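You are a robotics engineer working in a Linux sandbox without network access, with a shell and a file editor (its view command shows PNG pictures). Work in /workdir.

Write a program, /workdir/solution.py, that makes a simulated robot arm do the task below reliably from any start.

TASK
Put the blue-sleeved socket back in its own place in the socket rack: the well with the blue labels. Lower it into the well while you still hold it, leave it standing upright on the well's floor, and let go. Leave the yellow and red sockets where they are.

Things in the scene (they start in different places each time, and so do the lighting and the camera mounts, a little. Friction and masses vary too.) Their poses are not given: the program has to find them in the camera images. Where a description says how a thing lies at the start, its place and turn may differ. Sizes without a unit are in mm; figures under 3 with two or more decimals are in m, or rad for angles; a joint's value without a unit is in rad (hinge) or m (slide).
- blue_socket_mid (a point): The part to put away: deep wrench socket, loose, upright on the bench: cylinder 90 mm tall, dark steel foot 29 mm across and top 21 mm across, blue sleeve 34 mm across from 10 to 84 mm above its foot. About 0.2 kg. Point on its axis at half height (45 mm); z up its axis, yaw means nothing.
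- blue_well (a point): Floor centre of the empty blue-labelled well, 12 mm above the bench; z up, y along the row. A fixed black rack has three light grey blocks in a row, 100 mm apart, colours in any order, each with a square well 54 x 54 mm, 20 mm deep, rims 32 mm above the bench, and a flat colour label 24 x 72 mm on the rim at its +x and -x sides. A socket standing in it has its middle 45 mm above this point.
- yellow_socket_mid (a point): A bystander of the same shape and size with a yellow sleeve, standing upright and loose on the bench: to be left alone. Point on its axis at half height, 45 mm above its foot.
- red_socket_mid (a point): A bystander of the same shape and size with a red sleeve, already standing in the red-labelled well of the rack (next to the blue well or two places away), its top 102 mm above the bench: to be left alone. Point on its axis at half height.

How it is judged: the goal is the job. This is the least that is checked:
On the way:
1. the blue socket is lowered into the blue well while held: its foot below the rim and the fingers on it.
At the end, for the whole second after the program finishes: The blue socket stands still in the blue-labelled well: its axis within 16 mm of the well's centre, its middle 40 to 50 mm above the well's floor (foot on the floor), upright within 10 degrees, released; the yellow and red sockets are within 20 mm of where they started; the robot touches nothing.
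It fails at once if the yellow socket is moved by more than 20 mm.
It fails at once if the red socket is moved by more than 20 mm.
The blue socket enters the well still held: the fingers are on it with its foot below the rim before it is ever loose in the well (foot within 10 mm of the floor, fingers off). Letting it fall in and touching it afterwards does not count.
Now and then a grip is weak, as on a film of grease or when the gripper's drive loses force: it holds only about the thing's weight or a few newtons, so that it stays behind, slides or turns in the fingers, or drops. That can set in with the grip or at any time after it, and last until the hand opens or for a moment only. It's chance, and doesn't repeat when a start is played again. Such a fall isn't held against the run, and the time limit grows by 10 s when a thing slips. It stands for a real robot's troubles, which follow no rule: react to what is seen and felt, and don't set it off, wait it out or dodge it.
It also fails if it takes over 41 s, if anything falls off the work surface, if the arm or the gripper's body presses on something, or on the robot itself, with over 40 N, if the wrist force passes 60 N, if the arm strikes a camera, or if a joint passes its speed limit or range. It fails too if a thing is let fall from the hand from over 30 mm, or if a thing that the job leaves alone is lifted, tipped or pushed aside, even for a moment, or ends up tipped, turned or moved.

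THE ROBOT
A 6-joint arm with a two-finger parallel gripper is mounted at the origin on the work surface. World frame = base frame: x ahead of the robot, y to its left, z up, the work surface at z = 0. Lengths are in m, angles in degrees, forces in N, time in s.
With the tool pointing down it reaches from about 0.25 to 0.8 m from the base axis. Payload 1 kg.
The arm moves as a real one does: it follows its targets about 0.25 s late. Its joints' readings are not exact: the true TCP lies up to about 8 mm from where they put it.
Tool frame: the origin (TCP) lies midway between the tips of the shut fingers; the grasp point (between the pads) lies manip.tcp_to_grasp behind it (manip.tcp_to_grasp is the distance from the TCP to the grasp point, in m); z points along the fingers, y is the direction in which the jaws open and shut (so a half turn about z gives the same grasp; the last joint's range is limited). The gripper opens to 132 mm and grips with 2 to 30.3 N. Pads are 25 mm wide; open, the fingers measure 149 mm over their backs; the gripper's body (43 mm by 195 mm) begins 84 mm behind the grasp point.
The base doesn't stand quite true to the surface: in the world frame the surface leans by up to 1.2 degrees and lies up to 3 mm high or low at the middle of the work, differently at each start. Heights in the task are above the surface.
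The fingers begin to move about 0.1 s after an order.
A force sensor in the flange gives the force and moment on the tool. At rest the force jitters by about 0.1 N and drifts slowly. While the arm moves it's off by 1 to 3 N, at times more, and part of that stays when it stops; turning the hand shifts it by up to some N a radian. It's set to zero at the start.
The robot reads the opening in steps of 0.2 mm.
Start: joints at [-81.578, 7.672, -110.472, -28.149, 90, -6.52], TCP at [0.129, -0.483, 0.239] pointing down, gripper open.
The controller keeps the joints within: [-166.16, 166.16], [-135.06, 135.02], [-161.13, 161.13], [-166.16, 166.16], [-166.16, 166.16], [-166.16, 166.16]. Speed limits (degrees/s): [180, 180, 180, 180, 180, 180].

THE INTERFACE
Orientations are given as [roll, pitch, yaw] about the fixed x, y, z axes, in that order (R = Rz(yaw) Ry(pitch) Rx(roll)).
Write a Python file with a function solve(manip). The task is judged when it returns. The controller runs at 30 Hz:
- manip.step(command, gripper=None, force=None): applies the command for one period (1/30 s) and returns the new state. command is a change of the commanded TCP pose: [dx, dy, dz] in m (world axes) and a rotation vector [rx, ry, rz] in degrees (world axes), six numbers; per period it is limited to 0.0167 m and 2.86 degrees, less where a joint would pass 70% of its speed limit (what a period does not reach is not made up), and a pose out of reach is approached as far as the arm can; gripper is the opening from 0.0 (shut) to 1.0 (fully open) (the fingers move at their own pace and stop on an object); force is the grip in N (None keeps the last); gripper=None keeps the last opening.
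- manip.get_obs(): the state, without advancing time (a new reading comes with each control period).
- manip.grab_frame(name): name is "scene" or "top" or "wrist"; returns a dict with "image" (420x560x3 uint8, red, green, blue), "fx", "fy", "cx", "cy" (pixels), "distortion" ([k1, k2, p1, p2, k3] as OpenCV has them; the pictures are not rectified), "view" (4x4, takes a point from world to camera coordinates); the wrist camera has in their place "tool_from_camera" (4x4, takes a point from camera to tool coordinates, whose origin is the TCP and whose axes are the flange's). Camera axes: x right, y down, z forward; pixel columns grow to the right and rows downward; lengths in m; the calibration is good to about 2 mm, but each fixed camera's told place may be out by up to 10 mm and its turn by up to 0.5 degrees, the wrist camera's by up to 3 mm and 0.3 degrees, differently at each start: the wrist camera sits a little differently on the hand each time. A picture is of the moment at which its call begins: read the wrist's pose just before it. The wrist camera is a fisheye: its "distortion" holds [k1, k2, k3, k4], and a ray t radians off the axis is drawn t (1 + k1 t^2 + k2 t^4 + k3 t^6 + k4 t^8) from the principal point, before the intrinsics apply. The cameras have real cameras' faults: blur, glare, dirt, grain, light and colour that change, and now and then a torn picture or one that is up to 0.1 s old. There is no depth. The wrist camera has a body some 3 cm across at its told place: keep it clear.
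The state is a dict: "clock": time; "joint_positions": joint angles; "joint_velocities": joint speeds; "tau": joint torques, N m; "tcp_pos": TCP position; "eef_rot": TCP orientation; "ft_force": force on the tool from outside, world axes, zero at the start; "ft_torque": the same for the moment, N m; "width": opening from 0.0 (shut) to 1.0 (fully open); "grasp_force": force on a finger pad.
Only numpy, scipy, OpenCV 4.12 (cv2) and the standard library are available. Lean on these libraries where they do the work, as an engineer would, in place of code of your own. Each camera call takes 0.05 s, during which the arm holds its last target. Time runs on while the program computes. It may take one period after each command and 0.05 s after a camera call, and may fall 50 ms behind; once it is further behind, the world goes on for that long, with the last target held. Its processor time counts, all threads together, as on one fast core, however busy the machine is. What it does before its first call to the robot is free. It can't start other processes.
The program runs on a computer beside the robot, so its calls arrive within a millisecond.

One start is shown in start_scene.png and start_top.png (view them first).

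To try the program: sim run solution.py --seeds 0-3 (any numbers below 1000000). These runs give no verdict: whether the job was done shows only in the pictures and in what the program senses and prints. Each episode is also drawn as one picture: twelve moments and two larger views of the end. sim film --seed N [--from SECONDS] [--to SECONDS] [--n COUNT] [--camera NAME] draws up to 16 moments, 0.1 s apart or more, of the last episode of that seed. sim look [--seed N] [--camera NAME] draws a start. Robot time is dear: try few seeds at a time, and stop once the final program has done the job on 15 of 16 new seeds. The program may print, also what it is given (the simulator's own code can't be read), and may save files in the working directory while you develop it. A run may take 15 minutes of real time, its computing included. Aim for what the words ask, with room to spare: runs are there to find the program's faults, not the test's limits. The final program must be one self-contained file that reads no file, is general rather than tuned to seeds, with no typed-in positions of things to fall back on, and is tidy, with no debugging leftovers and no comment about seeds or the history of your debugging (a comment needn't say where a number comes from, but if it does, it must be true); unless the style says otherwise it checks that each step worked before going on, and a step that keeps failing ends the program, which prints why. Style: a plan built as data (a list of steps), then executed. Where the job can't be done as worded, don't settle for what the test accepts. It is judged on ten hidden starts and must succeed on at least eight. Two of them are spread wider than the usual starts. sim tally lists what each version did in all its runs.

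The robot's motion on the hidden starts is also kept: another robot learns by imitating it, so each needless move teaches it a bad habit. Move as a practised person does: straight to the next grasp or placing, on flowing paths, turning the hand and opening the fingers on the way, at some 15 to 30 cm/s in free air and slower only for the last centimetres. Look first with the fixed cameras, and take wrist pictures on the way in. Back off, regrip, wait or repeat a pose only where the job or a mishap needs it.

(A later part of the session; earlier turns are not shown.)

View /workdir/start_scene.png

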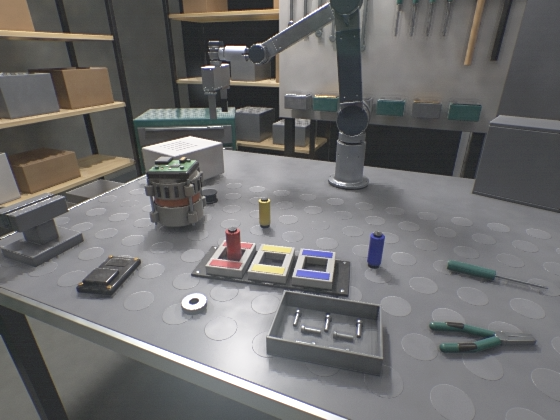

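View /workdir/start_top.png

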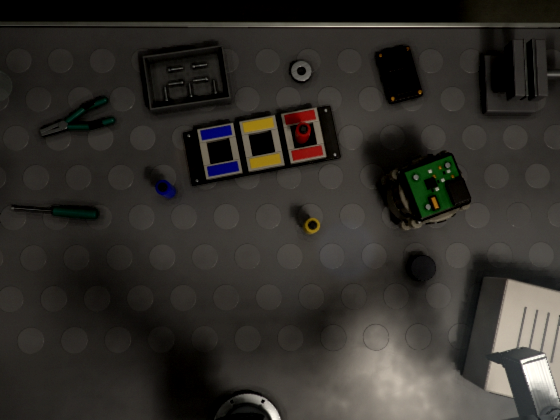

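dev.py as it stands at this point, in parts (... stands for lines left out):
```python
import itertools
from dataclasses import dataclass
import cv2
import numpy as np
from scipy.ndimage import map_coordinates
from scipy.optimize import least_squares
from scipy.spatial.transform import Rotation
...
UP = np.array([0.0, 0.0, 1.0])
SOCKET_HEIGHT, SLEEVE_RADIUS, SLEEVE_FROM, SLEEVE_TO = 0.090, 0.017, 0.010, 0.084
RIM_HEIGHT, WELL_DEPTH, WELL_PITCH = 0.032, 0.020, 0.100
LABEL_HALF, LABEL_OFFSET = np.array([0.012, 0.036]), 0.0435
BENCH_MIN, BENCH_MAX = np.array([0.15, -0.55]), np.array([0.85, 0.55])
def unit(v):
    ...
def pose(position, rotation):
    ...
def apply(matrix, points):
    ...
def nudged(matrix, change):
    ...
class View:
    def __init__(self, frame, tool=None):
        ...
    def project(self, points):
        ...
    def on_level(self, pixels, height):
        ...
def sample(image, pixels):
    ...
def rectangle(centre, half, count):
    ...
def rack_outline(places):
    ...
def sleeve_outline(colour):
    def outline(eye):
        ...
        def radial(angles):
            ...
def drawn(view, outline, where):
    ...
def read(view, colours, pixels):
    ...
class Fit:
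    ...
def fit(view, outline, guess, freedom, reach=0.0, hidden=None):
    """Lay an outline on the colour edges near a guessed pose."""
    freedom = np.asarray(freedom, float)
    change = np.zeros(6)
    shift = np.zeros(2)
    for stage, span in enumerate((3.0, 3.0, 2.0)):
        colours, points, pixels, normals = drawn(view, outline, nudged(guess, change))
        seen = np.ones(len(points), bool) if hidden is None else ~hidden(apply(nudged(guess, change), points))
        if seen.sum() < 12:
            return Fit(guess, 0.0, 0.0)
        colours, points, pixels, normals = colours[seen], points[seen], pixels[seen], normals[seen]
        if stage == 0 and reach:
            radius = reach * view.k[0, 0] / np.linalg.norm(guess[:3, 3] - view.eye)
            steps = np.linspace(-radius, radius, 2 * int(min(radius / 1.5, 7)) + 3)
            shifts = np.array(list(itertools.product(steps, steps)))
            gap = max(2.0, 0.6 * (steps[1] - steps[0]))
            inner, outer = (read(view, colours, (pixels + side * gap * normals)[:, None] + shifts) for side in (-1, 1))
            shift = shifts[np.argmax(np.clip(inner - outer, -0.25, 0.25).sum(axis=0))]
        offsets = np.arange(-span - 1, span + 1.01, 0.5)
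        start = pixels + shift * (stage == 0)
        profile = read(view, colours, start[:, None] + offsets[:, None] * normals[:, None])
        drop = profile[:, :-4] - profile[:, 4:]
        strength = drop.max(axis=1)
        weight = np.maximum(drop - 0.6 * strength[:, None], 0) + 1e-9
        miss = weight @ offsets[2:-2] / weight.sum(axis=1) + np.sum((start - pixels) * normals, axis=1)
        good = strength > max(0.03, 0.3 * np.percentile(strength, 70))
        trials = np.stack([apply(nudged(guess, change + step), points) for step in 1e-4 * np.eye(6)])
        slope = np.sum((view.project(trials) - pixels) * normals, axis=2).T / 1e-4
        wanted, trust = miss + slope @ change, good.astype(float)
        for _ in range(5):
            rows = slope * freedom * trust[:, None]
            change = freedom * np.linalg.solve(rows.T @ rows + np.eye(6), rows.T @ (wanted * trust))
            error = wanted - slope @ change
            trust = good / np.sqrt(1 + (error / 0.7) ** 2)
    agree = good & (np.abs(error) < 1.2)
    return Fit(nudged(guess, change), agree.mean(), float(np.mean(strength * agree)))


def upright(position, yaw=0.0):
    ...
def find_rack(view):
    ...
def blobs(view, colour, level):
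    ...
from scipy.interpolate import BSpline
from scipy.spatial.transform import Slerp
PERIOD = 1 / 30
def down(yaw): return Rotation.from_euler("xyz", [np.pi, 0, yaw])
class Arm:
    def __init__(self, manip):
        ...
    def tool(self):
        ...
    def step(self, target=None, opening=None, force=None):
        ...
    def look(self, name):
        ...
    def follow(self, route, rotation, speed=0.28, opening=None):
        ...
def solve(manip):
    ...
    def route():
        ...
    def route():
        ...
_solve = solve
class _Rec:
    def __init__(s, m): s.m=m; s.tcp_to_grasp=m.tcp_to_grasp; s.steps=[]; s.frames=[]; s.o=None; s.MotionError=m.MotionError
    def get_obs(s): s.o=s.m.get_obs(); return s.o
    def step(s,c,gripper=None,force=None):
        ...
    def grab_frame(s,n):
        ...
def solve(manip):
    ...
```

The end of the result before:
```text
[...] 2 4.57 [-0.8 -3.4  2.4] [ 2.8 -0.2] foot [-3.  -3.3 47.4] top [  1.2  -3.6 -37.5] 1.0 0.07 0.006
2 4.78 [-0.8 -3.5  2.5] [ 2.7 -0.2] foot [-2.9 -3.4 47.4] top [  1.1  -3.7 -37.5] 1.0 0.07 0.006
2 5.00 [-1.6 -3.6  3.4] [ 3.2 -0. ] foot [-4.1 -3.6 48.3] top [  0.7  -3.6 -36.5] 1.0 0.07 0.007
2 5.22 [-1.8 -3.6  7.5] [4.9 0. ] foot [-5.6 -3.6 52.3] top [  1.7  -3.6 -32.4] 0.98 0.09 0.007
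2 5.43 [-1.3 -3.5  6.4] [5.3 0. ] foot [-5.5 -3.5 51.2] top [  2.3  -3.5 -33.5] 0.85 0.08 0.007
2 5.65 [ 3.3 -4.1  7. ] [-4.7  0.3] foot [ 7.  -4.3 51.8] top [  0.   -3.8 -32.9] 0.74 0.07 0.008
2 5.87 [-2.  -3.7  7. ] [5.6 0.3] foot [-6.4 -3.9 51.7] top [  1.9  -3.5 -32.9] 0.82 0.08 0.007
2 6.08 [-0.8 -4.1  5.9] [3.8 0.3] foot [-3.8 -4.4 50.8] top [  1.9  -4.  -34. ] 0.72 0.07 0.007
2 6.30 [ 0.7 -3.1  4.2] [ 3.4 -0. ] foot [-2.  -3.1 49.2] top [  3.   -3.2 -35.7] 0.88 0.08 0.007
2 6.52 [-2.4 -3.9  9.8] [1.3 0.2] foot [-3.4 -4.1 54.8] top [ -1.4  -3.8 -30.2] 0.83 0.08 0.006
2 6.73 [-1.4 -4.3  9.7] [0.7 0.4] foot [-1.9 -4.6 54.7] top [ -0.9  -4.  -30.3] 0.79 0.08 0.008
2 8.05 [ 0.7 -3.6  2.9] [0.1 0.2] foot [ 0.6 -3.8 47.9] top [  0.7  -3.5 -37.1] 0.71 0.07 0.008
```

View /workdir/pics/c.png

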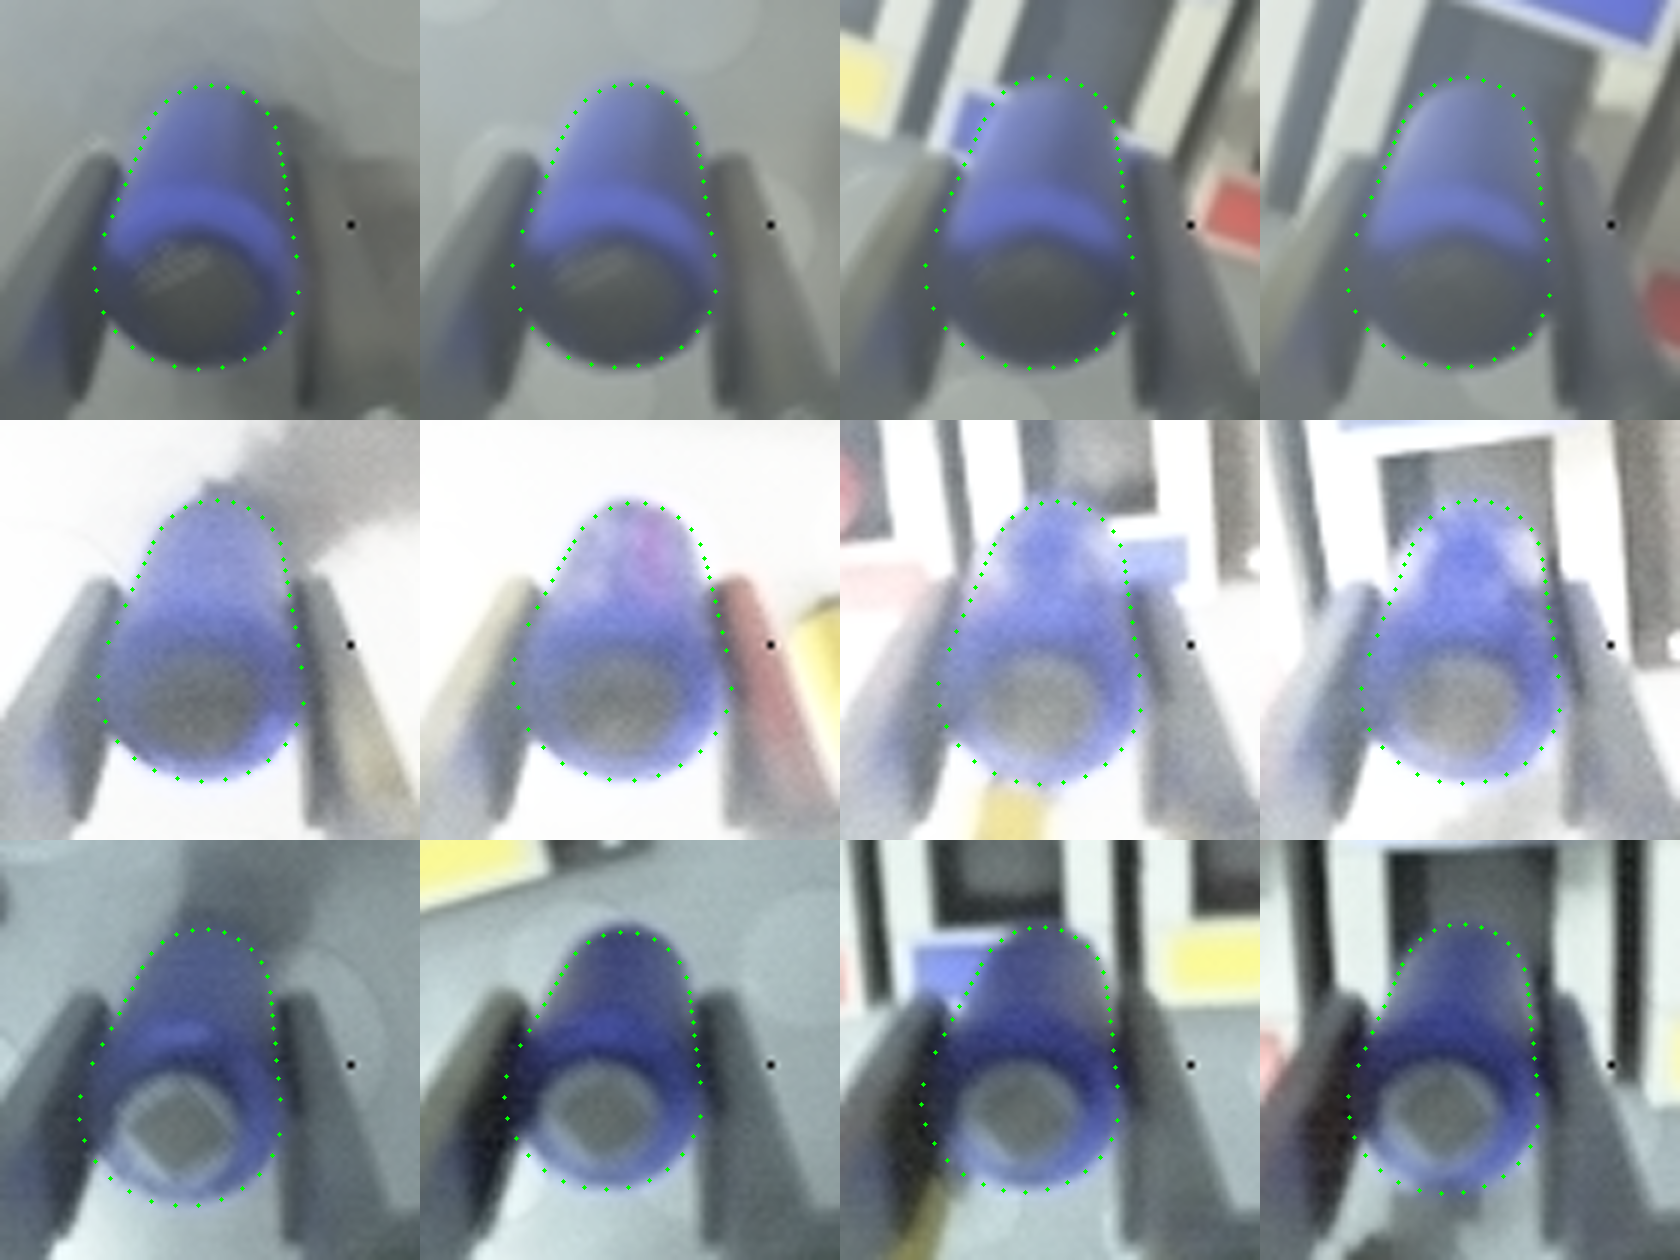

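```bash
cd /workdir; cat > solution.py <<'E'
"""Put the blue-sleeved socket into the blue-labelled well of the socket rack.

The fixed cameras give the layout, wrist pictures taken on the move refine it and watch the
socket in the fingers, and the force sensor finds the well's floor. The plan and the remedies
for setbacks are lists of steps, at the end of the file.

Poses are 4x4 matrices in m and rad. A socket's frame is at its middle, z towards its top.
The rack's frame is at the centre of the blue well's rim, y along the row.
"""
import itertools
from collections import Counter, deque
from dataclasses import dataclass

import cv2
import numpy as np
from scipy.interpolate import BSpline
from scipy.ndimage import map_coordinates
from scipy.spatial.transform import Rotation

cv2.setNumThreads(1)

# Things
SOCKET_HALF = 0.045
SLEEVE_RADIUS, SLEEVE_ENDS = 0.017, np.array([-0.035, 0.039])
FOOT_RADIUS, TOP_RADIUS = 0.0145, 0.0105
FOOT = np.array([0.0, 0.0, -SOCKET_HALF])
RIM_HEIGHT, WELL_DEPTH, WELL_HALF, WELL_PITCH = 0.032, 0.020, 0.027, 0.100
LABEL_HALF, LABEL_OFFSET = np.array([0.012, 0.036]), 0.0435
BLOCK_HALF = np.array([0.060, 0.050])
MOTOR_RADIUS, MOTOR_HEIGHT = 0.095, 0.185  # the one thing nearby as tall as the gripper's body
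SEARCH_MIN, SEARCH_MAX = np.array([0.15, -0.55]), np.array([0.85, 0.55])

# Robot
PERIOD, LAG = 1 / 30, 0.25
MAX_MOVE, MAX_TURN = 0.0165, np.radians(2.8)
FULL_OPENING, OPENING, GRIP_FORCE = 0.132, 0.070, 22.0
SPEED, CREEP, ACCELERATION, BRAKING, TURN_RATE = 0.28, 0.025, 0.7, 0.22, np.radians(70)
MAX_TWIST, WRIST_REACH = np.radians(150), (0.28, 0.76)
MARGIN = 0.030  # wanted between the hand and anything else
TOUCH_FORCE = 3.5
PICTURE_INTERVAL = 0.2
MAX_TRIES = 4

UP = np.array([0.0, 0.0, 1.0])
POINT_DOWN = Rotation.from_euler("x", np.pi)
FIXED_CAMERAS = ("top", "scene")


class Setback(Exception):
    """A step did not work; `remedy` names the steps that go on from here."""

    def __init__(self, reason, remedy):
        super().__init__(reason)
        self.remedy = remedy


# ---------------------------------------------------------------- geometry

def pose(position, rotation=Rotation.identity()):
    matrix = np.eye(4)
    matrix[:3, :3], matrix[:3, 3] = rotation.as_matrix(), position
    return matrix


def rotation_of(matrix):
    return Rotation.from_matrix(matrix[:3, :3])


def about(axis, angle):
    return Rotation.from_euler(axis, angle)


def apply(matrix, points):
    return points @ matrix[:3, :3].T + matrix[:3, 3]


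def into(matrix, points):
    return (points - matrix[:3, 3]) @ matrix[:3, :3]


def nudged(matrix, change):
    """The pose moved and turned by six numbers in its own frame."""
    return matrix @ pose(change[:3], Rotation.from_rotvec(change[3:]))


def raised(matrix, height):
    return pose(height * UP) @ matrix


def lean(socket):
    return np.arccos(np.clip(socket[2, 2], -1, 1))


def median_pose(poses):
    turns = [(rotation_of(p) * rotation_of(poses[-1]).inv()).as_rotvec() for p in poses]
    return pose(np.median([p[:3, 3] for p in poses], axis=0),
                Rotation.from_rotvec(np.median(turns, axis=0)) * rotation_of(poses[-1]))


# ---------------------------------------------------------------- seeing

class View:
    """One picture as maps of colour strength, with the camera that took it."""

    def __init__(self, frame, camera, lens):
        self.camera, self.eye, self.lens = camera, camera[:3, 3], lens
        self.k = np.array([[frame["fx"], 0, frame["cx"]], [0, frame["fy"], frame["cy"]], [0, 0, 1]])
        self.distortion = np.asarray(frame["distortion"], float)
        image = cv2.GaussianBlur(frame["image"].astype(np.float32), (0, 0), 0.8)
        grey = np.median(image[100:320:6, 140:420:6].reshape(-1, 3), axis=0) + 5
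        r, g, b = (c * float(grey.mean() / m) for c, m in zip(cv2.split(image), grey))
        self.light = np.maximum(np.maximum(r, g), b) + float(8 + 0.25 * grey.mean())
        self.colour = {"blue": (b - np.maximum(r, g)) / self.light,
                       "red": (r - np.maximum(g, b)) / self.light,
                       "green": (g - np.maximum(r, b)) / self.light,
                       "yellow": (np.minimum(r, g) - b) / self.light}

    def project(self, points):
        local = into(self.camera, points.reshape(-1, 1, 3))
        local[..., 2] = np.maximum(local[..., 2], 1e-3)
        pixels = self.lens.projectPoints(local, np.zeros(3), np.zeros(3), self.k, self.distortion)[0]
        return pixels.reshape(*points.shape[:-1], 2)

    def on_level(self, pixels, height):
        """Where the pixels' rays meet a level plane."""
        flat = self.lens.undistortPoints(np.asarray(pixels, float).reshape(-1, 1, 2), self.k, self.distortion)
        rays = np.c_[flat.reshape(-1, 2), np.ones(len(flat))] @ self.camera[:3, :3].T
        return self.eye + rays * (height - self.eye[2]) / np.minimum(rays[:, 2:], -1e-3)

    def read(self, colours, pixels):
        """The strength of colours[i] at pixels[i]."""
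        values = np.zeros(pixels.shape[:-1])
        for colour in set(colours):
            values[colours == colour] = sample(self.colour[colour], pixels[colours == colour])
        return values

    def blobs(self, colour, height, ignore=()):
        """The pixels of the larger patches of a colour that lie over the work, largest first."""
        mask = (self.colour[colour] > 0.13).astype(np.uint8)
        for polygon in ignore:
            cv2.fillConvexPoly(mask, np.rint(self.project(polygon)).astype(np.int32), 0)
        _, labels, stats, centres = cv2.connectedComponentsWithStats(mask)
        places = self.on_level(centres, height)[:, :2]
        areas = stats[:, cv2.CC_STAT_AREA] * np.all((places > SEARCH_MIN) & (places < SEARCH_MAX), axis=1)
        largest = [i for i in 1 + np.argsort(-areas[1:])[:5] if areas[i] > 40]
        return [cv2.findNonZero((labels == i).astype(np.uint8))[:, 0] for i in largest]


def sample(image, pixels):
    return map_coordinates(image, [pixels[..., 1], pixels[..., 0]], order=1)


# An outline is a function of the eye's place in a thing's frame. It gives points on the edges
# of the thing's coloured parts: (colours, points, along the edge, out of the colour).

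def rack_outline(places):
    """The edges of the six labels; `places` counts each colour's blocks from the blue one."""
    sides = [[x, y, 0] for x in (-1, 1) for y in np.linspace(-0.85, 0.85, 7)]
    ends = [[x, y, 0] for x in (-0.4, 0.4) for y in (-1, 1)]
    ring = np.array(sides + ends)
    points = np.vstack([ring * [*LABEL_HALF, 0] + [side * LABEL_OFFSET, place * WELL_PITCH, 0]
                        for place in places.values() for side in (-1, 1)])
    outward = np.tile(np.trunc(ring), (2 * len(places), 1))
    edges = np.repeat(list(places), 2 * len(ring)), points, np.cross(UP, outward), outward
    return lambda eye: edges


def sleeve_outline(colour):
    """The sleeve's silhouette and, from close by, the steel top against it."""
    def outline(eye):
        facing, aside = np.arctan2(eye[1], eye[0]), np.hypot(eye[0], eye[1])
        spread = np.arccos(SLEEVE_RADIUS / max(aside, SLEEVE_RADIUS))
        parts = []

        def radial(angles):
            return np.c_[np.cos(angles), np.sin(angles), np.zeros(len(angles))]

        for end in SLEEVE_ENDS:
            face_seen = (eye[2] - end) * end > 0
            middle, half = (facing + np.pi, np.pi - spread) if face_seen else (facing, spread)
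            ring = radial(middle + half * np.linspace(-0.85, 0.85, max(2, int(8 * half))))
            outward = ring if face_seen else np.tile(np.sign(end) * UP, (len(ring), 1))
            parts.append((SLEEVE_RADIUS * ring + end * UP, np.cross(UP, ring), outward))
        for side in (-1, 1):
            ring = radial(np.full(max(2, int(7 * spread)), facing + side * spread))
            along = np.outer(np.linspace(*(0.9 * SLEEVE_ENDS), len(ring)), UP)
            parts.append((SLEEVE_RADIUS * ring + along, np.tile(UP, (len(ring), 1)), ring))
        if aside < 0.7 * (eye[2] - SOCKET_HALF) < 0.13:
            angles = np.linspace(-np.pi, np.pi, 14, endpoint=False)
            ring = radial(facing + angles)
            heights = np.where(np.abs(angles) < np.pi / 2, SLEEVE_ENDS[1], SOCKET_HALF)
            parts.append((TOP_RADIUS * ring + np.outer(heights, UP), np.cross(UP, ring), -ring))
        points, along, outward = map(np.vstack, zip(*parts))
        return np.full(len(points), colour), points, along, outward
    return outline


@dataclass
class Fit:
    pose: np.ndarray
    support: float  # the share of the outline that lies on an edge of its colour


def drawn(view, outline, where, hidden):
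    """The visible part of an outline: its colours, points, pixels and normals in the picture."""
    colours, points, along, outward = outline(into(where, view.eye))
    pixels, ahead, out = view.project(apply(where, points + 1e-3 * np.stack([0 * points, along, outward])))
    normals = (ahead - pixels) @ np.array([[0, 1], [-1, 0]])
    normals *= np.sign(np.sum(normals * (out - pixels), axis=1, keepdims=True))
    normals /= np.linalg.norm(normals, axis=1, keepdims=True) + 1e-12
    seen = ~hidden(apply(where, points)) if hidden else slice(None)
    return colours[seen], points[seen], pixels[seen], normals[seen]


def fit(view, outline, guess, freedom, reach=0.0, hidden=None):
    """Lay an outline on the colour edges near a guessed pose.

    `freedom` is the doubt about the guess along and about its own axes, `reach` how far to
    search sideways first, and `hidden` tells which world points the camera cannot see.
    """
    freedom, change = np.asarray(freedom, float), np.zeros(6)
    for span, reach in ((3, reach), (3, 0), (2, 0)):
        colours, points, pixels, normals = drawn(view, outline, nudged(guess, change), hidden)
        if len(points) < 16:
            return Fit(guess, 0.0)
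        start = pixels
        if reach:
            radius = reach * view.k[0, 0] / np.linalg.norm(guess[:3, 3] - view.eye)
            steps = np.linspace(-radius, radius, 2 * int(min(radius / 1.5, 7)) + 3)
            shifts = np.array(list(itertools.product(steps, steps)))
            inner, outer = (view.read(colours, (pixels + gap * normals)[:, None] + shifts) for gap in (-2, 2))
            start = pixels + shifts[np.argmax(np.clip(inner - outer, -0.25, 0.25).sum(axis=0))]

        # Along each normal, find where the colour falls off.
        offsets = np.arange(-span - 1, span + 1.25, 0.5)
        profile = view.read(colours, start[:, None] + offsets[:, None] * normals[:, None])
        fall = profile[:, :-4] - profile[:, 4:]
        strength = fall.max(axis=1)
        weight = np.maximum(fall - 0.6 * strength[:, None], 0) + 1e-9
        miss = weight @ offsets[2:-2] / weight.sum(axis=1) + np.sum((start - pixels) * normals, axis=1)
        found = strength > max(0.025, 0.3 * np.percentile(strength, 70))

        # Reweighted least squares, linearised about the present pose.
        trials = np.stack([apply(nudged(guess, change + step), points) for step in 1e-4 * np.eye(6)])
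        slope = np.sum((view.project(trials) - pixels) * normals, axis=2).T / 1e-4
        wanted, trust = miss + slope @ change, found.astype(float)
        for _ in range(5):
            rows = slope * freedom * trust[:, None]
            change = freedom * np.linalg.solve(rows.T @ rows + np.eye(6), rows.T @ (wanted * trust))
            error = wanted - slope @ change
            trust = found / np.hypot(1, error / 0.7)
    return Fit(nudged(guess, change), float(np.mean(found & (np.abs(error) < 1.2))))


def best(fits):
    return max(fits, key=lambda f: f.support, default=Fit(np.eye(4), 0.0))


def find_rack(view):
    """Search a plan view at rim height for three pairs of labels in a row, in any order."""
    cell = 0.005
    axes = [np.arange(low, high, cell) for low, high in zip(SEARCH_MIN, SEARCH_MAX)]
    grid = np.stack(np.meshgrid(*axes, [RIM_HEIGHT], indexing="ij"), axis=-1)[:, :, 0]
    pixels = view.project(grid).astype(np.float32)
    plans = {colour: np.clip(cv2.remap(view.colour[colour], pixels, None, cv2.INTER_LINEAR), 0, 0.3)
             for colour in ("blue", "yellow", "red")}
    patch = np.moveaxis(np.mgrid[-15:16, -15:16], 0, -1) * cell
    peaks = []
    for yaw in np.radians(np.arange(-90, 90, 6)):
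        turn = about("z", yaw).as_matrix()[:2, :2]
        local = np.abs(patch @ turn)
        label = np.all(np.abs(local - [LABEL_OFFSET, 0]) < LABEL_HALF, axis=-1)
        around = np.all(local < BLOCK_HALF, axis=-1) & ~label
        kernel = label / label.sum() - around / around.sum()
        match = {c: np.sqrt(np.maximum(cv2.filter2D(plan, -1, kernel), 0)) for c, plan in plans.items()}
        pitch = WELL_PITCH / cell * turn[::-1, 1]
        beside = {(c, k): cv2.warpAffine(match[c], np.c_[np.eye(2), -k * pitch], grid.shape[1::-1])
                  for c in ("yellow", "red") for k in (-2, -1, 1, 2)}
        for b, y, r in itertools.permutations(range(3)):
            _, score, _, (j, i) = cv2.minMaxLoc(match["blue"] + beside["yellow", y - b] + beside["red", r - b])
            peaks.append((score, grid[i, j], yaw, {"blue": 0, "yellow": y - b, "red": r - b}))
    _, centre, yaw, places = max(peaks, key=lambda peak: peak[0])
    return fit(view, rack_outline(places), pose(centre, about("z", yaw)), [0.02, 0.02, 0, 0, 0, 0.1], 0.008), places


def foot_evidence(view, socket):
    """Positive if the larger steel end of a toppled socket is where its pose has the foot."""
    toward = into(socket, view.eye) * [1, 1, 0]
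    across = np.cross(UP, toward) / np.linalg.norm(toward)
    evidence = 0.0
    for sign, end in zip((1, -1), SLEEVE_ENDS):
        def light(beyond, sideways):
            points = np.array([(end - sign * b) * UP + s * across for b in beyond for s in sideways])
            return sample(view.light, view.project(apply(socket, points)))
        steel = light(np.linspace(0.003, 0.009, 4), np.linspace(-FOOT_RADIUS, FOOT_RADIUS, 9) * 0.9)
        around = np.median(light(np.linspace(0.020, 0.026, 3), np.linspace(-0.02, 0.02, 7)))
        evidence += sign * np.mean(np.abs(np.log(steel / around)))
    return evidence


# ---------------------------------------------------------------- moving

def wrist_angles(tool):
    """The hand's pitch, roll and twist relative to the plane of the arm, all 0 pointing down."""
    plane = about("z", np.arctan2(tool[1, 3], tool[0, 3]))
    return (plane.inv() * rotation_of(tool) * POINT_DOWN).as_euler("YXZ")


class Path:
    """A rounded up-over-down path that ends in a vertical descent of about `rise`.

    The goal may change while the path is followed. The hand turns between the two verticals.
    """
    SAMPLES = np.linspace(0, 1, 251)
    BASIS = BSpline.design_matrix(SAMPLES, np.r_[0, 0, np.linspace(0, 1, 6), 1, 1], 2).toarray()
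    CORNER = 0.04

    def __init__(self, start, goal, rise):
        self.start, self.rise = start, rise
        self.first_angles, self.last_angles = wrist_angles(start), wrist_angles(goal)
        self.corners = self.corners_to(goal)
        self.run = np.r_[0, np.cumsum(np.linalg.norm(np.diff(self.BASIS @ self.corners, axis=0), axis=1))]
        self.length = self.run[-1]
        self.turn_from, self.turn_to = np.interp([0.2, 0.8], self.SAMPLES, self.run) + [0, 1e-4]

    def corners_to(self, goal):
        start, end = self.start[:3, 3], goal[:3, 3]
        over_end = end + self.rise * UP
        over_start = np.r_[start[:2], max(start[2], over_end[2])]
        middle = (over_start + over_end) / 2 + 0.06 * np.linalg.norm((end - start)[:2]) * UP
        radius = (np.linalg.norm(start[:2]) + np.linalg.norm(end[:2])) / 2
        middle[:2] *= max(1, min(radius, 0.42) / np.linalg.norm(middle[:2]))  # swing round the base
        leave, enter = (np.maximum(low, high - 2 * self.CORNER * UP)
                        for low, high in ((start, over_start), (end, over_end)))
        return np.array([start, leave, over_start, middle, over_end, enter, end])

    def steer(self, goal, share):
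        self.corners += share * (self.corners_to(goal) - self.corners)
        self.last_angles += share * (wrist_angles(goal) - self.last_angles)

    def at(self, distance):
        position = np.array([np.interp(distance, self.run, c) for c in (self.BASIS @ self.corners).T])
        share = np.clip((distance - self.turn_from) / (self.turn_to - self.turn_from), 0, 1)
        angles = self.first_angles + share * share * (3 - 2 * share) * (self.last_angles - self.first_angles)
        plane = about("z", np.arctan2(position[1], position[0]))
        return pose(position, plane * Rotation.from_euler("YXZ", angles) * POINT_DOWN)

    def speed_limit(self, distance):
        angle = np.linalg.norm(self.last_angles - self.first_angles)
        if angle < 0.1 or distance > self.turn_to:
            return SPEED
        turning = TURN_RATE * (self.turn_to - self.turn_from) / (1.5 * angle)
        return min(SPEED, np.sqrt(turning ** 2 + 2 * ACCELERATION * max(self.turn_from - distance, 0)))


class Arm:
    def __init__(self, manip):
        self.manip = manip
        self.state = manip.get_obs()
        self.aim = self.tool  # the commanded pose
        self.lifts = deque(maxlen=14)  # recent upward forces
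        self.last_picture = -np.inf

    @property
    def tool(self):
        return pose(self.state["tcp_pos"], Rotation.from_euler("xyz", self.state["eef_rot"], degrees=True))

    @property
    def clock(self):
        return self.state["clock"]

    @property
    def width(self):
        return self.state["width"] * FULL_OPENING

    def step(self, target=None, opening=None):
        target = self.aim if target is None else target
        move = target[:3, 3] - self.aim[:3, 3]
        turn = (rotation_of(target) * rotation_of(self.aim).inv()).as_rotvec()
        move *= MAX_MOVE / max(np.linalg.norm(move), MAX_MOVE)
        turn *= MAX_TURN / max(np.linalg.norm(turn), MAX_TURN)
        self.aim = pose(self.aim[:3, 3] + move, Rotation.from_rotvec(turn) * rotation_of(self.aim))
        gripper = None if opening is None else opening / FULL_OPENING
        self.state = self.manip.step([*move, *np.degrees(turn)], gripper, GRIP_FORCE)
        self.lifts.append(self.state["ft_force"][2])

    def wait(self, seconds, opening=None, until=lambda: False):
        deadline = self.clock + seconds
        while self.clock < deadline and not until():
            self.step(opening=opening)

    def touching(self):
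        """Whether the hand has just begun to be pushed up."""
        lifts = list(self.lifts)
        return len(lifts) > 8 and min(lifts[-2:]) - np.median(lifts[:-5]) > TOUCH_FORCE

    def halt(self):
        """Take back the part of the descent that the arm has not yet made."""
        target = raised(self.aim, max(0.0, self.tool[2, 3] - self.aim[2, 3]))
        while target[2, 3] - self.aim[2, 3] > 1e-5:
            self.step(target)

    def picture_due(self):
        return self.clock - self.last_picture > PICTURE_INTERVAL

    def look(self, name, offset=np.zeros(3)):
        self.state = self.manip.get_obs()
        frame = self.manip.grab_frame(name)
        if name != "wrist":
            return View(frame, pose(offset) @ np.linalg.inv(frame["view"]), cv2)
        self.last_picture = self.clock
        return View(frame, self.tool @ frame["tool_from_camera"], cv2.fisheye)

    def follow(self, path, goal, opening=None, creep=0.0):
        """Follow a path to the pose goal(), creeping at the end; yields the way left each period."""
        done, speed, clock = 0.0, 0.0, self.clock - PERIOD
        while True:
            dt, clock = min(self.clock - clock, 0.1), self.clock
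            braked = np.sqrt(CREEP ** 2 + 2 * BRAKING * max(path.length - done - creep, 0))
            speed = min(speed + ACCELERATION * dt, path.speed_limit(done), braked)
            done = min(done + speed * dt, path.length)
            path.steer(goal(), min(1.0, dt / 0.12))
            target = path.at(done)
            self.step(target, opening)
            yield path.length - done
            if done >= path.length and np.allclose(self.aim, target, atol=1e-4):
                return

    def shift(self, height, opening=None, creep=0.0):
        """Move straight up or down; yields as follow does."""
        goal = raised(self.aim, height)
        return self.follow(Path(self.aim, goal, max(0.0, -height)), lambda: goal, opening, creep)


# Balls (x, y, z, radius) in the tool frame that enclose the hand: fingers, body, camera, wrist.
HAND = np.array([[0, side * (OPENING / 2 + 0.004), z, 0.013] for side in (-1, 1) for z in (-0.012, -0.04, -0.07)]
                + [[0, y, z, 0.028] for y in np.linspace(-0.078, 0.078, 5) for z in (-0.117, -0.155)]
                + [[0.065, 0.007, -0.156, 0.022], [0, 0, -0.22, 0.045], [0, 0, -0.28, 0.05]])


def clearance(tool, balls, posts):
    """The least gap between balls fixed to the tool and upright posts (x, y, top, radius)."""
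    centres = apply(tool, balls[:, :3])[:, None]
    aside = np.linalg.norm(centres[..., :2] - posts[:, :2], axis=-1) - posts[:, 3]
    above = centres[..., 2] - posts[:, 2]
    return np.min(np.hypot(np.maximum(aside, 0), np.maximum(above, 0)) - balls[:, 3:])


# ---------------------------------------------------------------- the steps

class Job:
    """What is known of the scene, and the steps that act on it."""

    def __init__(self, manip):
        self.arm = Arm(manip)
        self.grasp_point = np.array([0.0, 0.0, -manip.tcp_to_grasp])
        self.sleeve = sleeve_outline("blue")
        self.places = None
        self.rack = None
        self.rack_sightings = deque(maxlen=5)
        self.rack_by_camera = {}  # where each fixed camera has the rack
        self.bystanders = []  # (top centre in the rack's frame, radius)
        self.socket = None  # where the blue socket stands or lies; kept while it is carried
        self.socket_sightings = deque(maxlen=3)
        self.gripped = None  # its pose in the tool frame as the fingers shut
        self.held = None  # and as it is now
        self.held_sightings = deque(maxlen=3)

    # -- knowledge

    def posts(self):
        return np.array([[*apply(self.rack, top), radius] for top, radius in self.bystanders])

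    def ground(self, point):
        """The height of what is under a point: a well's floor, a rim or the bench."""
        local = into(self.rack, point)[:2]
        offset = min((np.abs(local - [0, k * WELL_PITCH]) for k in self.places.values()), key=lambda o: o[1])
        depth = WELL_DEPTH if np.all(offset < WELL_HALF) else 0.0 if np.all(offset < BLOCK_HALF) else RIM_HEIGHT
        return self.rack[2, 3] - depth

    def foot(self):
        return apply(self.arm.tool @ self.held, FOOT)

    def over_well(self, point):
        return np.all(np.abs(into(self.rack, point)[:2]) < WELL_HALF - FOOT_RADIUS)

    def look_fixed(self, name):
        """A fixed camera's picture, its place corrected by what the wrist has seen of the rack."""
        return self.arm.look(name, self.rack[:3, 3] - self.rack_by_camera.get(name, self.rack)[:3, 3])

    def behind_hand(self, view):
        """A test for the world points that the hand and its load hide from the wrist camera."""
        tool, half = self.arm.tool, self.arm.width / 2
        eye = into(tool, view.eye)

        def hidden(points):
            rays = into(tool, points) - eye
            rays /= np.maximum(rays[:, 2:], 1e-6)
            covered = eye[0] + rays[:, 0] * (-0.09 - eye[2]) < 0.023
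            for z in (-0.07, -0.05, -0.03, -0.015, 0.0):
                x, y, _ = (eye + rays * (z - eye[2])).T
                covered |= (np.abs(x) < 0.016) & (np.abs(np.abs(y) - half - 0.005) < 0.008)
            if self.held is not None:
                for centre in apply(self.held, np.outer(np.linspace(-0.035, 0.035, 5), UP)):
                    off_ray = np.linalg.norm(np.cross(rays, centre - eye), axis=1) / np.linalg.norm(rays, axis=1)
                    covered |= off_ray < SLEEVE_RADIUS + 0.004
            return covered
        return hidden

    def find_socket(self, view, colour, toppled=False):
        """The best fit of a socket to the patches of its colour other than the labels."""
        corners = np.array([[1, 1, 0], [1, -1, 0], [-1, -1, 0], [-1, 1, 0]]) * [*(LABEL_HALF + 0.005), 0]
        labels = [apply(self.rack, corners + [side * LABEL_OFFSET, self.places[colour] * WELL_PITCH, 0])
                  for side in (-1, 1)]
        outline, fits = sleeve_outline(colour), []
        for blob in view.blobs(colour, SOCKET_HALF, labels):
            def middle(height):
                ground = self.ground(view.on_level(blob.mean(axis=0), self.rack[2, 3])[0])
                return view.on_level(blob.mean(axis=0), ground + height)[0]
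            fits.append(fit(view, outline, pose(middle(SOCKET_HALF)), [0.02, 0.02, 0.002, 0, 0, 0], 0.012))
            if toppled:
                centre = middle(SLEEVE_RADIUS)
                x, y = np.linalg.eigh(np.cov(view.on_level(blob, centre[2])[:, :2].T))[1][:, 1]
                for tilt, freedom in ((np.pi / 2, 0.05), (np.pi / 4, 0.2), (-np.pi / 4, 0.2)):
                    guess = pose(middle(SLEEVE_RADIUS + 0.03 * np.cos(tilt)),
                                 Rotation.from_euler("ZY", [np.arctan2(y, x), tilt]))
                    trial = fit(view, outline, guess, [0.005, 0.02, 0.02, 0.4, freedom, 0], 0.012)
                    fits.append(Fit(trial.pose, trial.support - freedom / 2))  # the freer, the less telling
        return best(fits)

    def sight_rack(self, view):
        result = fit(view, rack_outline(self.places), self.rack, [0.02, 0.02, 0.01, 0, 0, 0.03],
                     0.012 if self.rack_sightings else 0.04, self.behind_hand(view))
        if result.support > 0.55:
            self.rack_sightings.append(result.pose)
            before, self.rack = self.rack, median_pose(self.rack_sightings)
            if not self.socket_sightings:
                self.socket = pose(self.rack[:3, 3] - before[:3, 3]) @ self.socket

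    def sight_socket(self, view):
        freedom = [0.02, 0.02, 0.0007, 0, 0, 0] if lean(self.socket) < 0.01 else [0.002, 0.02, 0.02, 0.2, 0.02, 0]
        result = fit(view, self.sleeve, self.socket, freedom,
                     0.015 if self.socket_sightings else 0.03, self.behind_hand(view))
        if result.support > 0.7:
            self.socket_sightings.append(result.pose)
            self.socket = median_pose(self.socket_sightings)

    def sight_held(self, view):
        """Follow the socket as it slides or turns between the pads."""
        tool, freedom = self.arm.tool, [0.0007, 0.0003, 0.008, 0, 0.05, 0]
        result = fit(view, self.sleeve, tool @ self.held, freedom)
        if result.support < 0.75:
            changes = [[0, 0, -0.012, 0, 0, 0], [0, 0, -0.026, 0, 0, 0], [0, 0, 0, 0, 0.25, 0], [0, 0, 0, 0, -0.25, 0]]
            other = best(fit(view, self.sleeve, nudged(tool @ self.held, c), freedom) for c in changes)
            result = other if other.support > result.support + 0.1 else result
        if result.support > 0.6:
            self.held_sightings.append(np.linalg.inv(tool) @ result.pose)
            seen = median_pose(self.held_sightings)
            change = np.linalg.inv(self.held) @ seen
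            if np.linalg.norm(change[:3, 3]) > 0.004 or lean(change) > np.radians(6):
                self.held = seen

    def easiest(self, options):
        """Of several tool poses, the one within reach and clear of things that needs least turning."""
        now, posts = wrist_angles(self.arm.aim), self.posts()

        def cost(tool):
            angles = wrist_angles(tool)
            radius = np.linalg.norm(apply(tool, HAND[-1, :3])[:2])
            beyond = abs(radius - np.clip(radius, *WRIST_REACH))
            return (np.linalg.norm(angles - now) + 100 * max(0, abs(angles[2]) - MAX_TWIST)
                    + 200 * max(0, MARGIN - clearance(tool, HAND, posts)) + 50 * beyond)
        return min(options, key=cost)

    def path_to(self, goal, rise):
        """The lowest path that passes clear of the bystanders."""
        balls, posts = HAND, self.posts()
        if self.held is not None:
            axis = apply(self.held, np.outer([-0.033, 0, 0.033], UP))
            balls = np.vstack([HAND, np.c_[axis, np.full(3, SLEEVE_RADIUS)]])
        wanted = min(MARGIN, *(clearance(end, balls, posts) - 0.003 for end in (self.arm.aim, goal)))
        for extra in np.arange(0, 0.15, 0.015):
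            path = Path(self.arm.aim, goal, rise + extra)
            if all(clearance(path.at(d), balls, posts) > wanted for d in np.arange(0, path.length, 0.025)):
                break
        return path

    # -- steps

    def survey(self):
        """Find the rack, the sockets and the motor with the fixed cameras."""
        for name in FIXED_CAMERAS:
            view = self.arm.look(name)
            result, self.places = find_rack(view)
            if result.support > 0.7:
                break
        if result.support < 0.55:
            raise Setback("the rack is not to be seen", "look again")
        self.rack = result.pose
        for name in FIXED_CAMERAS:
            result = fit(self.arm.look(name), rack_outline(self.places), self.rack, [0.03, 0.03, 0, 0, 0, 0.03], 0.04)
            if result.support > 0.5:
                self.rack_by_camera[name] = result.pose
        views = [self.look_fixed(name) for name in FIXED_CAMERAS]
        blue, yellow = (best(self.find_socket(view, colour) for view in views) for colour in ("blue", "yellow"))
        if min(blue.support, yellow.support) < 0.65:
            raise Setback("the blue and yellow sockets are not both to be seen", "look again")
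        self.socket = blue.pose
        self.bystanders = [(into(self.rack, apply(yellow.pose, -FOOT)), SLEEVE_RADIUS),
                           (np.array([0, self.places["red"] * WELL_PITCH, 2 * SOCKET_HALF - WELL_DEPTH]), WELL_HALF)]
        for board in views[0].blobs("green", MOTOR_HEIGHT)[:1]:
            top = views[0].on_level(cv2.minAreaRect(board)[0], MOTOR_HEIGHT)[0]
            self.bystanders.append((into(self.rack, top), MOTOR_RADIUS))

    def reach(self):
        """Bring the open fingers down on either side of the socket, looking on the way."""
        arm, standing = self.arm, lean(self.socket) < 0.01
        self.socket_sightings.clear()
        if standing:
            centre = 0.010 * UP
            twists = wrist_angles(arm.aim)[2] + np.radians(np.arange(-90, 91, 10))
            bearing = np.arctan2(self.socket[1, 3], self.socket[0, 3])
            turns = [about("z", bearing + twist) * POINT_DOWN for twist in twists]
        else:
            # The hand leans towards the socket's top, so that it can stand the socket up.
            centre = into(self.socket, self.socket[:3, 3] + 0.004 * UP)
            bearing = np.arctan2(self.socket[1, 2], self.socket[0, 2])
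            turns = [Rotation.from_euler("ZYZ", [bearing, lean(self.socket) * share, twist]) * POINT_DOWN
                     for share in (0.5, 0.4) for twist in (0, np.pi)]
        tool = self.easiest([pose(apply(self.socket, centre) - t.apply(self.grasp_point), t) for t in turns])
        grasp = np.linalg.inv(self.socket) @ tool

        beside = np.linalg.norm((tool - arm.aim)[:2, 3]) < 0.012 and np.allclose(tool[:3, :3], arm.aim[:3, :3], atol=0.1)
        path = Path(arm.aim, tool, max(0.0, arm.aim[2, 3] - tool[2, 3])) if beside else self.path_to(tool, 0.13)
        for left in arm.follow(path, lambda: self.socket @ grasp, OPENING, creep=0.0 if standing else 0.012):
            if left < 0.10 and arm.touching():
                arm.halt()
                if standing or left > 0.015:
                    raise Setback("the fingers met something on the way down", "search")
                break
            if left < 0.45 and arm.picture_due():
                view = arm.look("wrist")
                self.sight_rack(view)
                self.sight_socket(view)
            if left < 0.06 and not beside and not self.socket_sightings:
                raise Setback("the wrist camera does not see the socket", "search")
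        arm.wait(0.6, until=lambda: np.linalg.norm((arm.tool - arm.aim)[:3, 3]) < 0.007)
        if np.linalg.norm((arm.tool - self.socket @ grasp)[:3, 3]) > (0.012 if standing else 0.02):
            arm.wait(LAG)
            arm.aim = arm.tool
            raise Setback("the hand did not arrive at the socket", "search")

    def grip(self):
        """Shut the fingers, check what they hold and see how it sits."""
        arm = self.arm
        arm.wait(1.0, opening=0.0, until=lambda: arm.state["grasp_force"] > GRIP_FORCE / 2)
        arm.wait(2 * PERIOD)
        if abs(arm.width - 2 * SLEEVE_RADIUS) > 0.004:
            raise Setback(f"the fingers stopped {1000 * arm.width:.0f} mm apart, not on the sleeve", "search")
        # The pads square the socket up to the jaws.
        seen = np.linalg.inv(arm.tool) @ self.socket
        self.held = pose(seen[:3, 3] * [1, 0, 1], about("y", np.arctan2(seen[0, 2], seen[2, 2])))
        freedom = [0.005, 0.005, 0.0005, 0, 0, 0] if lean(self.socket) < 0.01 else [0.005, 0.005, 0.005, 0, 0.1, 0]
        result = fit(arm.look("wrist"), self.sleeve, arm.tool @ self.held, freedom, 0.005)
        if result.support > 0.6:
            self.held = np.linalg.inv(arm.tool) @ result.pose
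        self.gripped = self.held
        self.held_sightings.extend([self.held] * 3)
        if arm.state["grasp_force"] < GRIP_FORCE / 2:
            raise Setback("the grip is weak", "regrip")

    def carry(self):
        """Lift the socket, carry it over and lower it until it stands on the well's floor."""
        arm, overshoot = self.arm, 0.007

        def placing(turn):
            floor = apply(self.rack, -(WELL_DEPTH + overshoot) * UP)
            return pose(floor - FOOT, turn) @ np.linalg.inv(self.held)

        swing = np.arctan2(*self.rack[1::-1, 3]) - np.arctan2(*arm.aim[1::-1, 3])
        sideways = (arm.aim @ self.held)[:2, 1]
        yaws = np.arctan2(-sideways[0], sideways[1]) + swing + np.radians(np.arange(-180, 180, 10))
        turn = rotation_of(self.easiest([placing(about("z", yaw)) for yaw in yaws]) @ self.held)
        path = self.path_to(placing(turn), overshoot + WELL_DEPTH + 0.025 + Path.CORNER)
        lifted = False
        for left in arm.follow(path, lambda: placing(turn), creep=2 * overshoot):
            depth = -into(self.rack, self.foot())[2]
            inside = lifted and depth > 0 and self.over_well(self.foot())
            lifted = lifted or depth < -0.005
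            if arm.width < TOP_RADIUS and not inside:
                raise Setback("the socket left the fingers", "search")
            if left < 0.07 and arm.touching():
                break
            if arm.picture_due() and not inside:
                view = arm.look("wrist")
                self.sight_rack(view)
                self.sight_held(view)
            slid = np.linalg.norm((self.held - self.gripped)[:3, 3])
            still_there = np.linalg.norm((arm.tool @ self.held - self.socket)[:2, 3]) < 0.008
            if still_there and lean(self.socket) < 0.01 and (slid > 0.015 or arm.width < 2 * FOOT_RADIUS):
                raise Setback("the socket slides in the fingers as it is lifted", "regrip")
            if left < 0.05 and not self.rack_sightings:
                raise Setback("the wrist camera does not see the rack", "lower again")
        else:
            arm.wait(LAG, until=arm.touching)
        arm.halt()

        def seated():
            return into(self.rack, self.foot())[2] < -WELL_DEPTH / 2 and self.over_well(self.foot())
        for _ in range(3):
            if seated():
                return
            self.sight_held(arm.look("wrist"))
        if not seated():
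            raise Setback("the socket met something above the well's floor", "lower again")

    def put_back(self):
        """Stand a badly held socket where it was, and open the fingers."""
        arm = self.arm
        arm.wait(LAG)
        for _ in range(2):
            self.sight_held(arm.look("wrist"))
        gap = self.foot()[2] - apply(self.socket, FOOT)[2] + arm.aim[2, 3] - arm.tool[2, 3]
        if arm.width > TOP_RADIUS and gap > 0.005:
            for _ in arm.shift(-gap - 0.005, creep=0.015):
                if arm.touching():
                    break
            arm.wait(LAG, until=arm.touching)
            arm.halt()
        self.let_go()

    def let_go(self):
        self.arm.wait(1.0, OPENING, until=lambda: self.arm.width > OPENING - 0.015)
        self.held = None
        if self.arm.width < OPENING - 0.015:
            raise Setback("the fingers do not open", "open again")

    def withdraw(self):
        """Rise clear of the socket and check that it stands in the well."""
        arm, standing = self.arm, raised(self.rack, SOCKET_HALF - WELL_DEPTH)
        fits = []
        for _ in arm.shift(max(0.0, apply(standing, -FOOT)[2] + 0.04 - arm.aim[2, 3])):
            if arm.picture_due():
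                fits.append(fit(arm.look("wrist"), self.sleeve, standing, [0.01, 0.01, 0.002, 0, 0, 0], 0.012))
        arm.wait(LAG)
        result = best(fits[-2:])
        if result.support < 0.65:
            result = self.locate()
        if result.support < 0.65 or lean(result.pose) > 0.3 or np.linalg.norm((result.pose - standing)[:2, 3]) > 0.02:
            raise Setback("the socket is not seen standing in the well", "search")

    def locate(self):
        """The socket's pose, standing or toppled, from whichever camera sees it best."""
        views = [self.arm.look("wrist"), *map(self.look_fixed, FIXED_CAMERAS)]
        fits = [self.find_socket(view, "blue", toppled=True) for view in views]
        result = fits[0] if fits[0].support > 0.8 else best(fits)
        if lean(result.pose) > np.radians(70):
            evidence = 0.0
            for view in views[:2]:
                own = fit(view, self.sleeve, result.pose, [0.002, 0.02, 0.02, 0.1, 0, 0], 0.02)
                evidence += foot_evidence(view, own.pose) * (own.support > 0.7)
            if evidence < 0:
                result.pose = nudged(result.pose, [0, 0, SLEEVE_ENDS.sum(), 0, np.pi, 0])
        elif lean(result.pose) < np.radians(15):
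            result.pose = pose(result.pose[:3, 3])
        return result

    def search(self):
        """After a mishap: get the hand out of the way and find where the socket has come to rest."""
        arm = self.arm
        self.held = None
        arm.wait(0.5, OPENING, until=lambda: arm.width > OPENING - 0.015)
        for _ in arm.shift(max(0.0, self.rack[2, 3] + 0.12 - arm.aim[2, 3])):
            pass
        arm.wait(LAG)
        last, deadline = Fit(np.eye(4), 0.0), arm.clock + 4.0
        while arm.clock < deadline:
            result = self.locate()
            if min(result.support, last.support) > 0.7 and np.linalg.norm((result.pose - last.pose)[:2, 3]) < 0.005:
                self.socket = result.pose
                return
            last = result
            arm.step()
        raise Setback("the socket is not seen at rest anywhere", "search")


# ---------------------------------------------------------------- the plan

PLACE = [Job.carry, Job.let_go, Job.withdraw]
PICK_AND_PLACE = [Job.reach, Job.grip, *PLACE]
PLAN = [Job.survey, *PICK_AND_PLACE]
REMEDIES = {
    "look again": PLAN,
    "search": [Job.search, *PICK_AND_PLACE],
    "regrip": [Job.put_back, *PICK_AND_PLACE],
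    "lower again": PLACE,
    "open again": [Job.let_go, Job.withdraw],
}


def solve(manip):
    job, steps, failures = Job(manip), deque(PLAN), Counter()
    while steps:
        step = steps.popleft()
        try:
            step(job)
        except Setback as setback:
            failures[step] += 1
            print(f"{job.arm.clock:.1f} s, {step.__name__}: {setback}")
            if failures[step] >= MAX_TRIES:
                print(f"Giving up: {step.__name__} failed {MAX_TRIES} times.")
                return
            steps = deque(REMEDIES[setback.remedy])
    print(f"{job.arm.clock:.1f} s: the blue socket stands in its well.")
E
cat > rec.py <<'E'


# ---- development harness
import os, pickle, time as _t
_solve = solve
LOG=[]
np.set_printoptions(precision=1,suppress=True,linewidth=200)
def _wrap(name, after):
    f=getattr(Job,name)
    def g(self,*a,**k):
        r=f(self,*a,**k); after(self,r); return r
    g.__name__=name; setattr(Job,name,g)
_fit=fit; _last=[]
def fit(*a,**k):
    r=_fit(*a,**k); _last.append(r); return r
def _l(tag,j,m):
    LOG.append(f"{j.arm.clock:.2f} {tag} {m[:3,3]*1000} ax{np.degrees(m[:3,2])} raw {_last[-1].pose[:3,3]*1000} sup {[round(f.support,2) for f in _last[-5:]]} w {j.arm.width*1000:.1f} g {j.arm.state['grasp_force']:.1f} tcp {j.arm.tool[:3,3]*1000}"); _last.clear()
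_wrap('sight_rack',lambda j,r:_l('rack',j,j.rack))
_wrap('sight_socket',lambda j,r:_l('  sock',j,j.socket))
_wrap('sight_held',lambda j,r:_l('  held',j,j.held))
_wrap('locate',lambda j,r:(print(f'{j.arm.clock:.1f} locate',r.pose[:3,3]*1000,np.degrees(r.pose[:3,2]),round(r.support,2)),_l('locate',j,r.pose)))
_lg=Job.let_go; _ca=Job.carry; _wd=Job.withdraw
def carry(j):
    J[0]=j; _ca(j); print(f'{j.arm.clock:.1f} seated foot',into(j.rack,j.foot())*1000,'slid',(j.held-j.gripped)[:3,3]*1000,'gripped',j.gripped[:3,3]*1000,'F',np.array(j.arm.lifts)[[0,-3,-1]],'clear %.0f'%(1000*clearance(j.arm.tool,HAND,j.posts())))
def withdraw(j):
    _last.clear(); _wd(j); print('  final',[(into(j.rack,f.pose[:3,3])[:2]*1000,round(f.support,2)) for f in _last[-2:]])
J=[None]
for L in (PLACE,PICK_AND_PLACE,PLAN,*REMEDIES.values()):
    for i,s in enumerate(L): L[i]={_ca:carry,_wd:withdraw}.get(s,s)
class _Rec:
    def __init__(s, m): s.m=m; s.tcp_to_grasp=m.tcp_to_grasp; s.steps=[]; s.frames=[]; s.o=None; s.t0=None
    def get_obs(s): s.o=s.m.get_obs(); return s.o
    def step(s,c,gripper=None,force=None):
        c,gripper,force=inject(s,c,gripper,force)
        s.o=s.m.step(c,gripper,force); s.steps.append((list(c),gripper,s.o)); return s.o
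    def grab_frame(s,n):
        f=s.m.grab_frame(n); s.frames.append((n,s.o,f)); return f
def inject(s,c,g,f): return c,g,f
def solve(manip):
    r=_Rec(manip)
    try: _solve(r)
    finally:
        k='%s_%d'%(_t.strftime('%H%M%S'),abs(r.frames[0][2]['view'][0,3])*1e5); print('rec',k,'max|j6| %.0f'%max(abs(s[2]['joint_positions'][5]) for s in r.steps))
        pickle.dump((r.steps,r.frames),open(f'/workdir/r/{k}.pkl','wb')); open(f'/workdir/r/{k}.log','w').write('\n'.join(LOG))
E
cat solution.py rec.py > dev.py; sim run dev.py --seeds 0-3
```

```text
seed 0: ran (10.0 s, 0.15 s of it while the program computed)
  peaks (forces smoothed over 0.04 s; joint_speed as a share of its limit): {'wrist_N': 7.23, 'joint_speed': 0.28}
  printed:
    7.2 seated foot [  1.3  -1.3 -23.1] slid [0. 0. 0.] gripped [-1.6 -0.6 -0.2] F [-2.1  3.9  7. ] clear 35
    8.7 locate [ 584.8 -205.3   48.8] [ 0.   0.  57.3] 0.88
      final []
    8.7 s: the blue socket stands in its well.
    rec 064635_6530 max|j6| 25
seed 1: ran (9.07 s, 0.15 s of it while the program computed)
  peaks (forces smoothed over 0.04 s; joint_speed as a share of its limit): {'wrist_N': 16.46, 'joint_speed': 0.23}
  printed:
    6.4 seated foot [  2.4  -0.8 -17.6] slid [0. 0. 0.] gripped [ 0.3 -3.9  0.5] F [-2.5  5.8 14.4] clear 33
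      final [(array([1.4, 1.2]), 0.73), (array([1.7, 0.4]), 0.77)]
    7.8 s: the blue socket stands in its well.
    rec 064634_4059 max|j6| 23
seed 2: ran (9.92 s, 0.15 s of it while the program computed)
  peaks (forces smoothed over 0.04 s; joint_speed as a share of its limit): {'wrist_N': 6.78, 'joint_speed': 0.25}
  printed:
    7.3 seated foot [  2.8   0.7 -20.8] slid [0. 0. 0.] gripped [-0.3 -1.4  0.2] F [-1.9  1.6  7.7] clear 34
      final [(array([ 2.7, -0.1]), 0.71), (array([2.3, 0.1]), 0.7)]
    8.6 s: the blue socket stands in its well.
    rec 064634_7662 max|j6| 25
seed 3: ran (8.89 s, 0.16 s of it while the program computed)
  peaks (forces smoothed over 0.04 s; joint_speed as a share of its limit): {'wrist_N': 9.03, 'joint_speed': 0.27}
  printed:
    6.3 seated foot [  2.4  -0.3 -20.3] slid [ 0.5 -0.5 15.7] gripped [-0.8 -0.   0.4] F [-3.2  5.7  7.3] clear 29
      final [(array([-2.2,  2. ]), 0.68), (array([-1.9,  2.5]), 0.61)]
    7.6 s: the blue socket stands in its well.
    rec 064632_5895 max|j6| 26
seed 0 drawn, picture: /workdir/pics/film_27_0.png
seed 1 drawn, picture: /workdir/pics/film_27_1.png
seed 2 drawn, picture: /workdir/pics/film_27_2.png
seed 3 drawn, picture: /workdir/pics/film_27_3.png
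4 run
```

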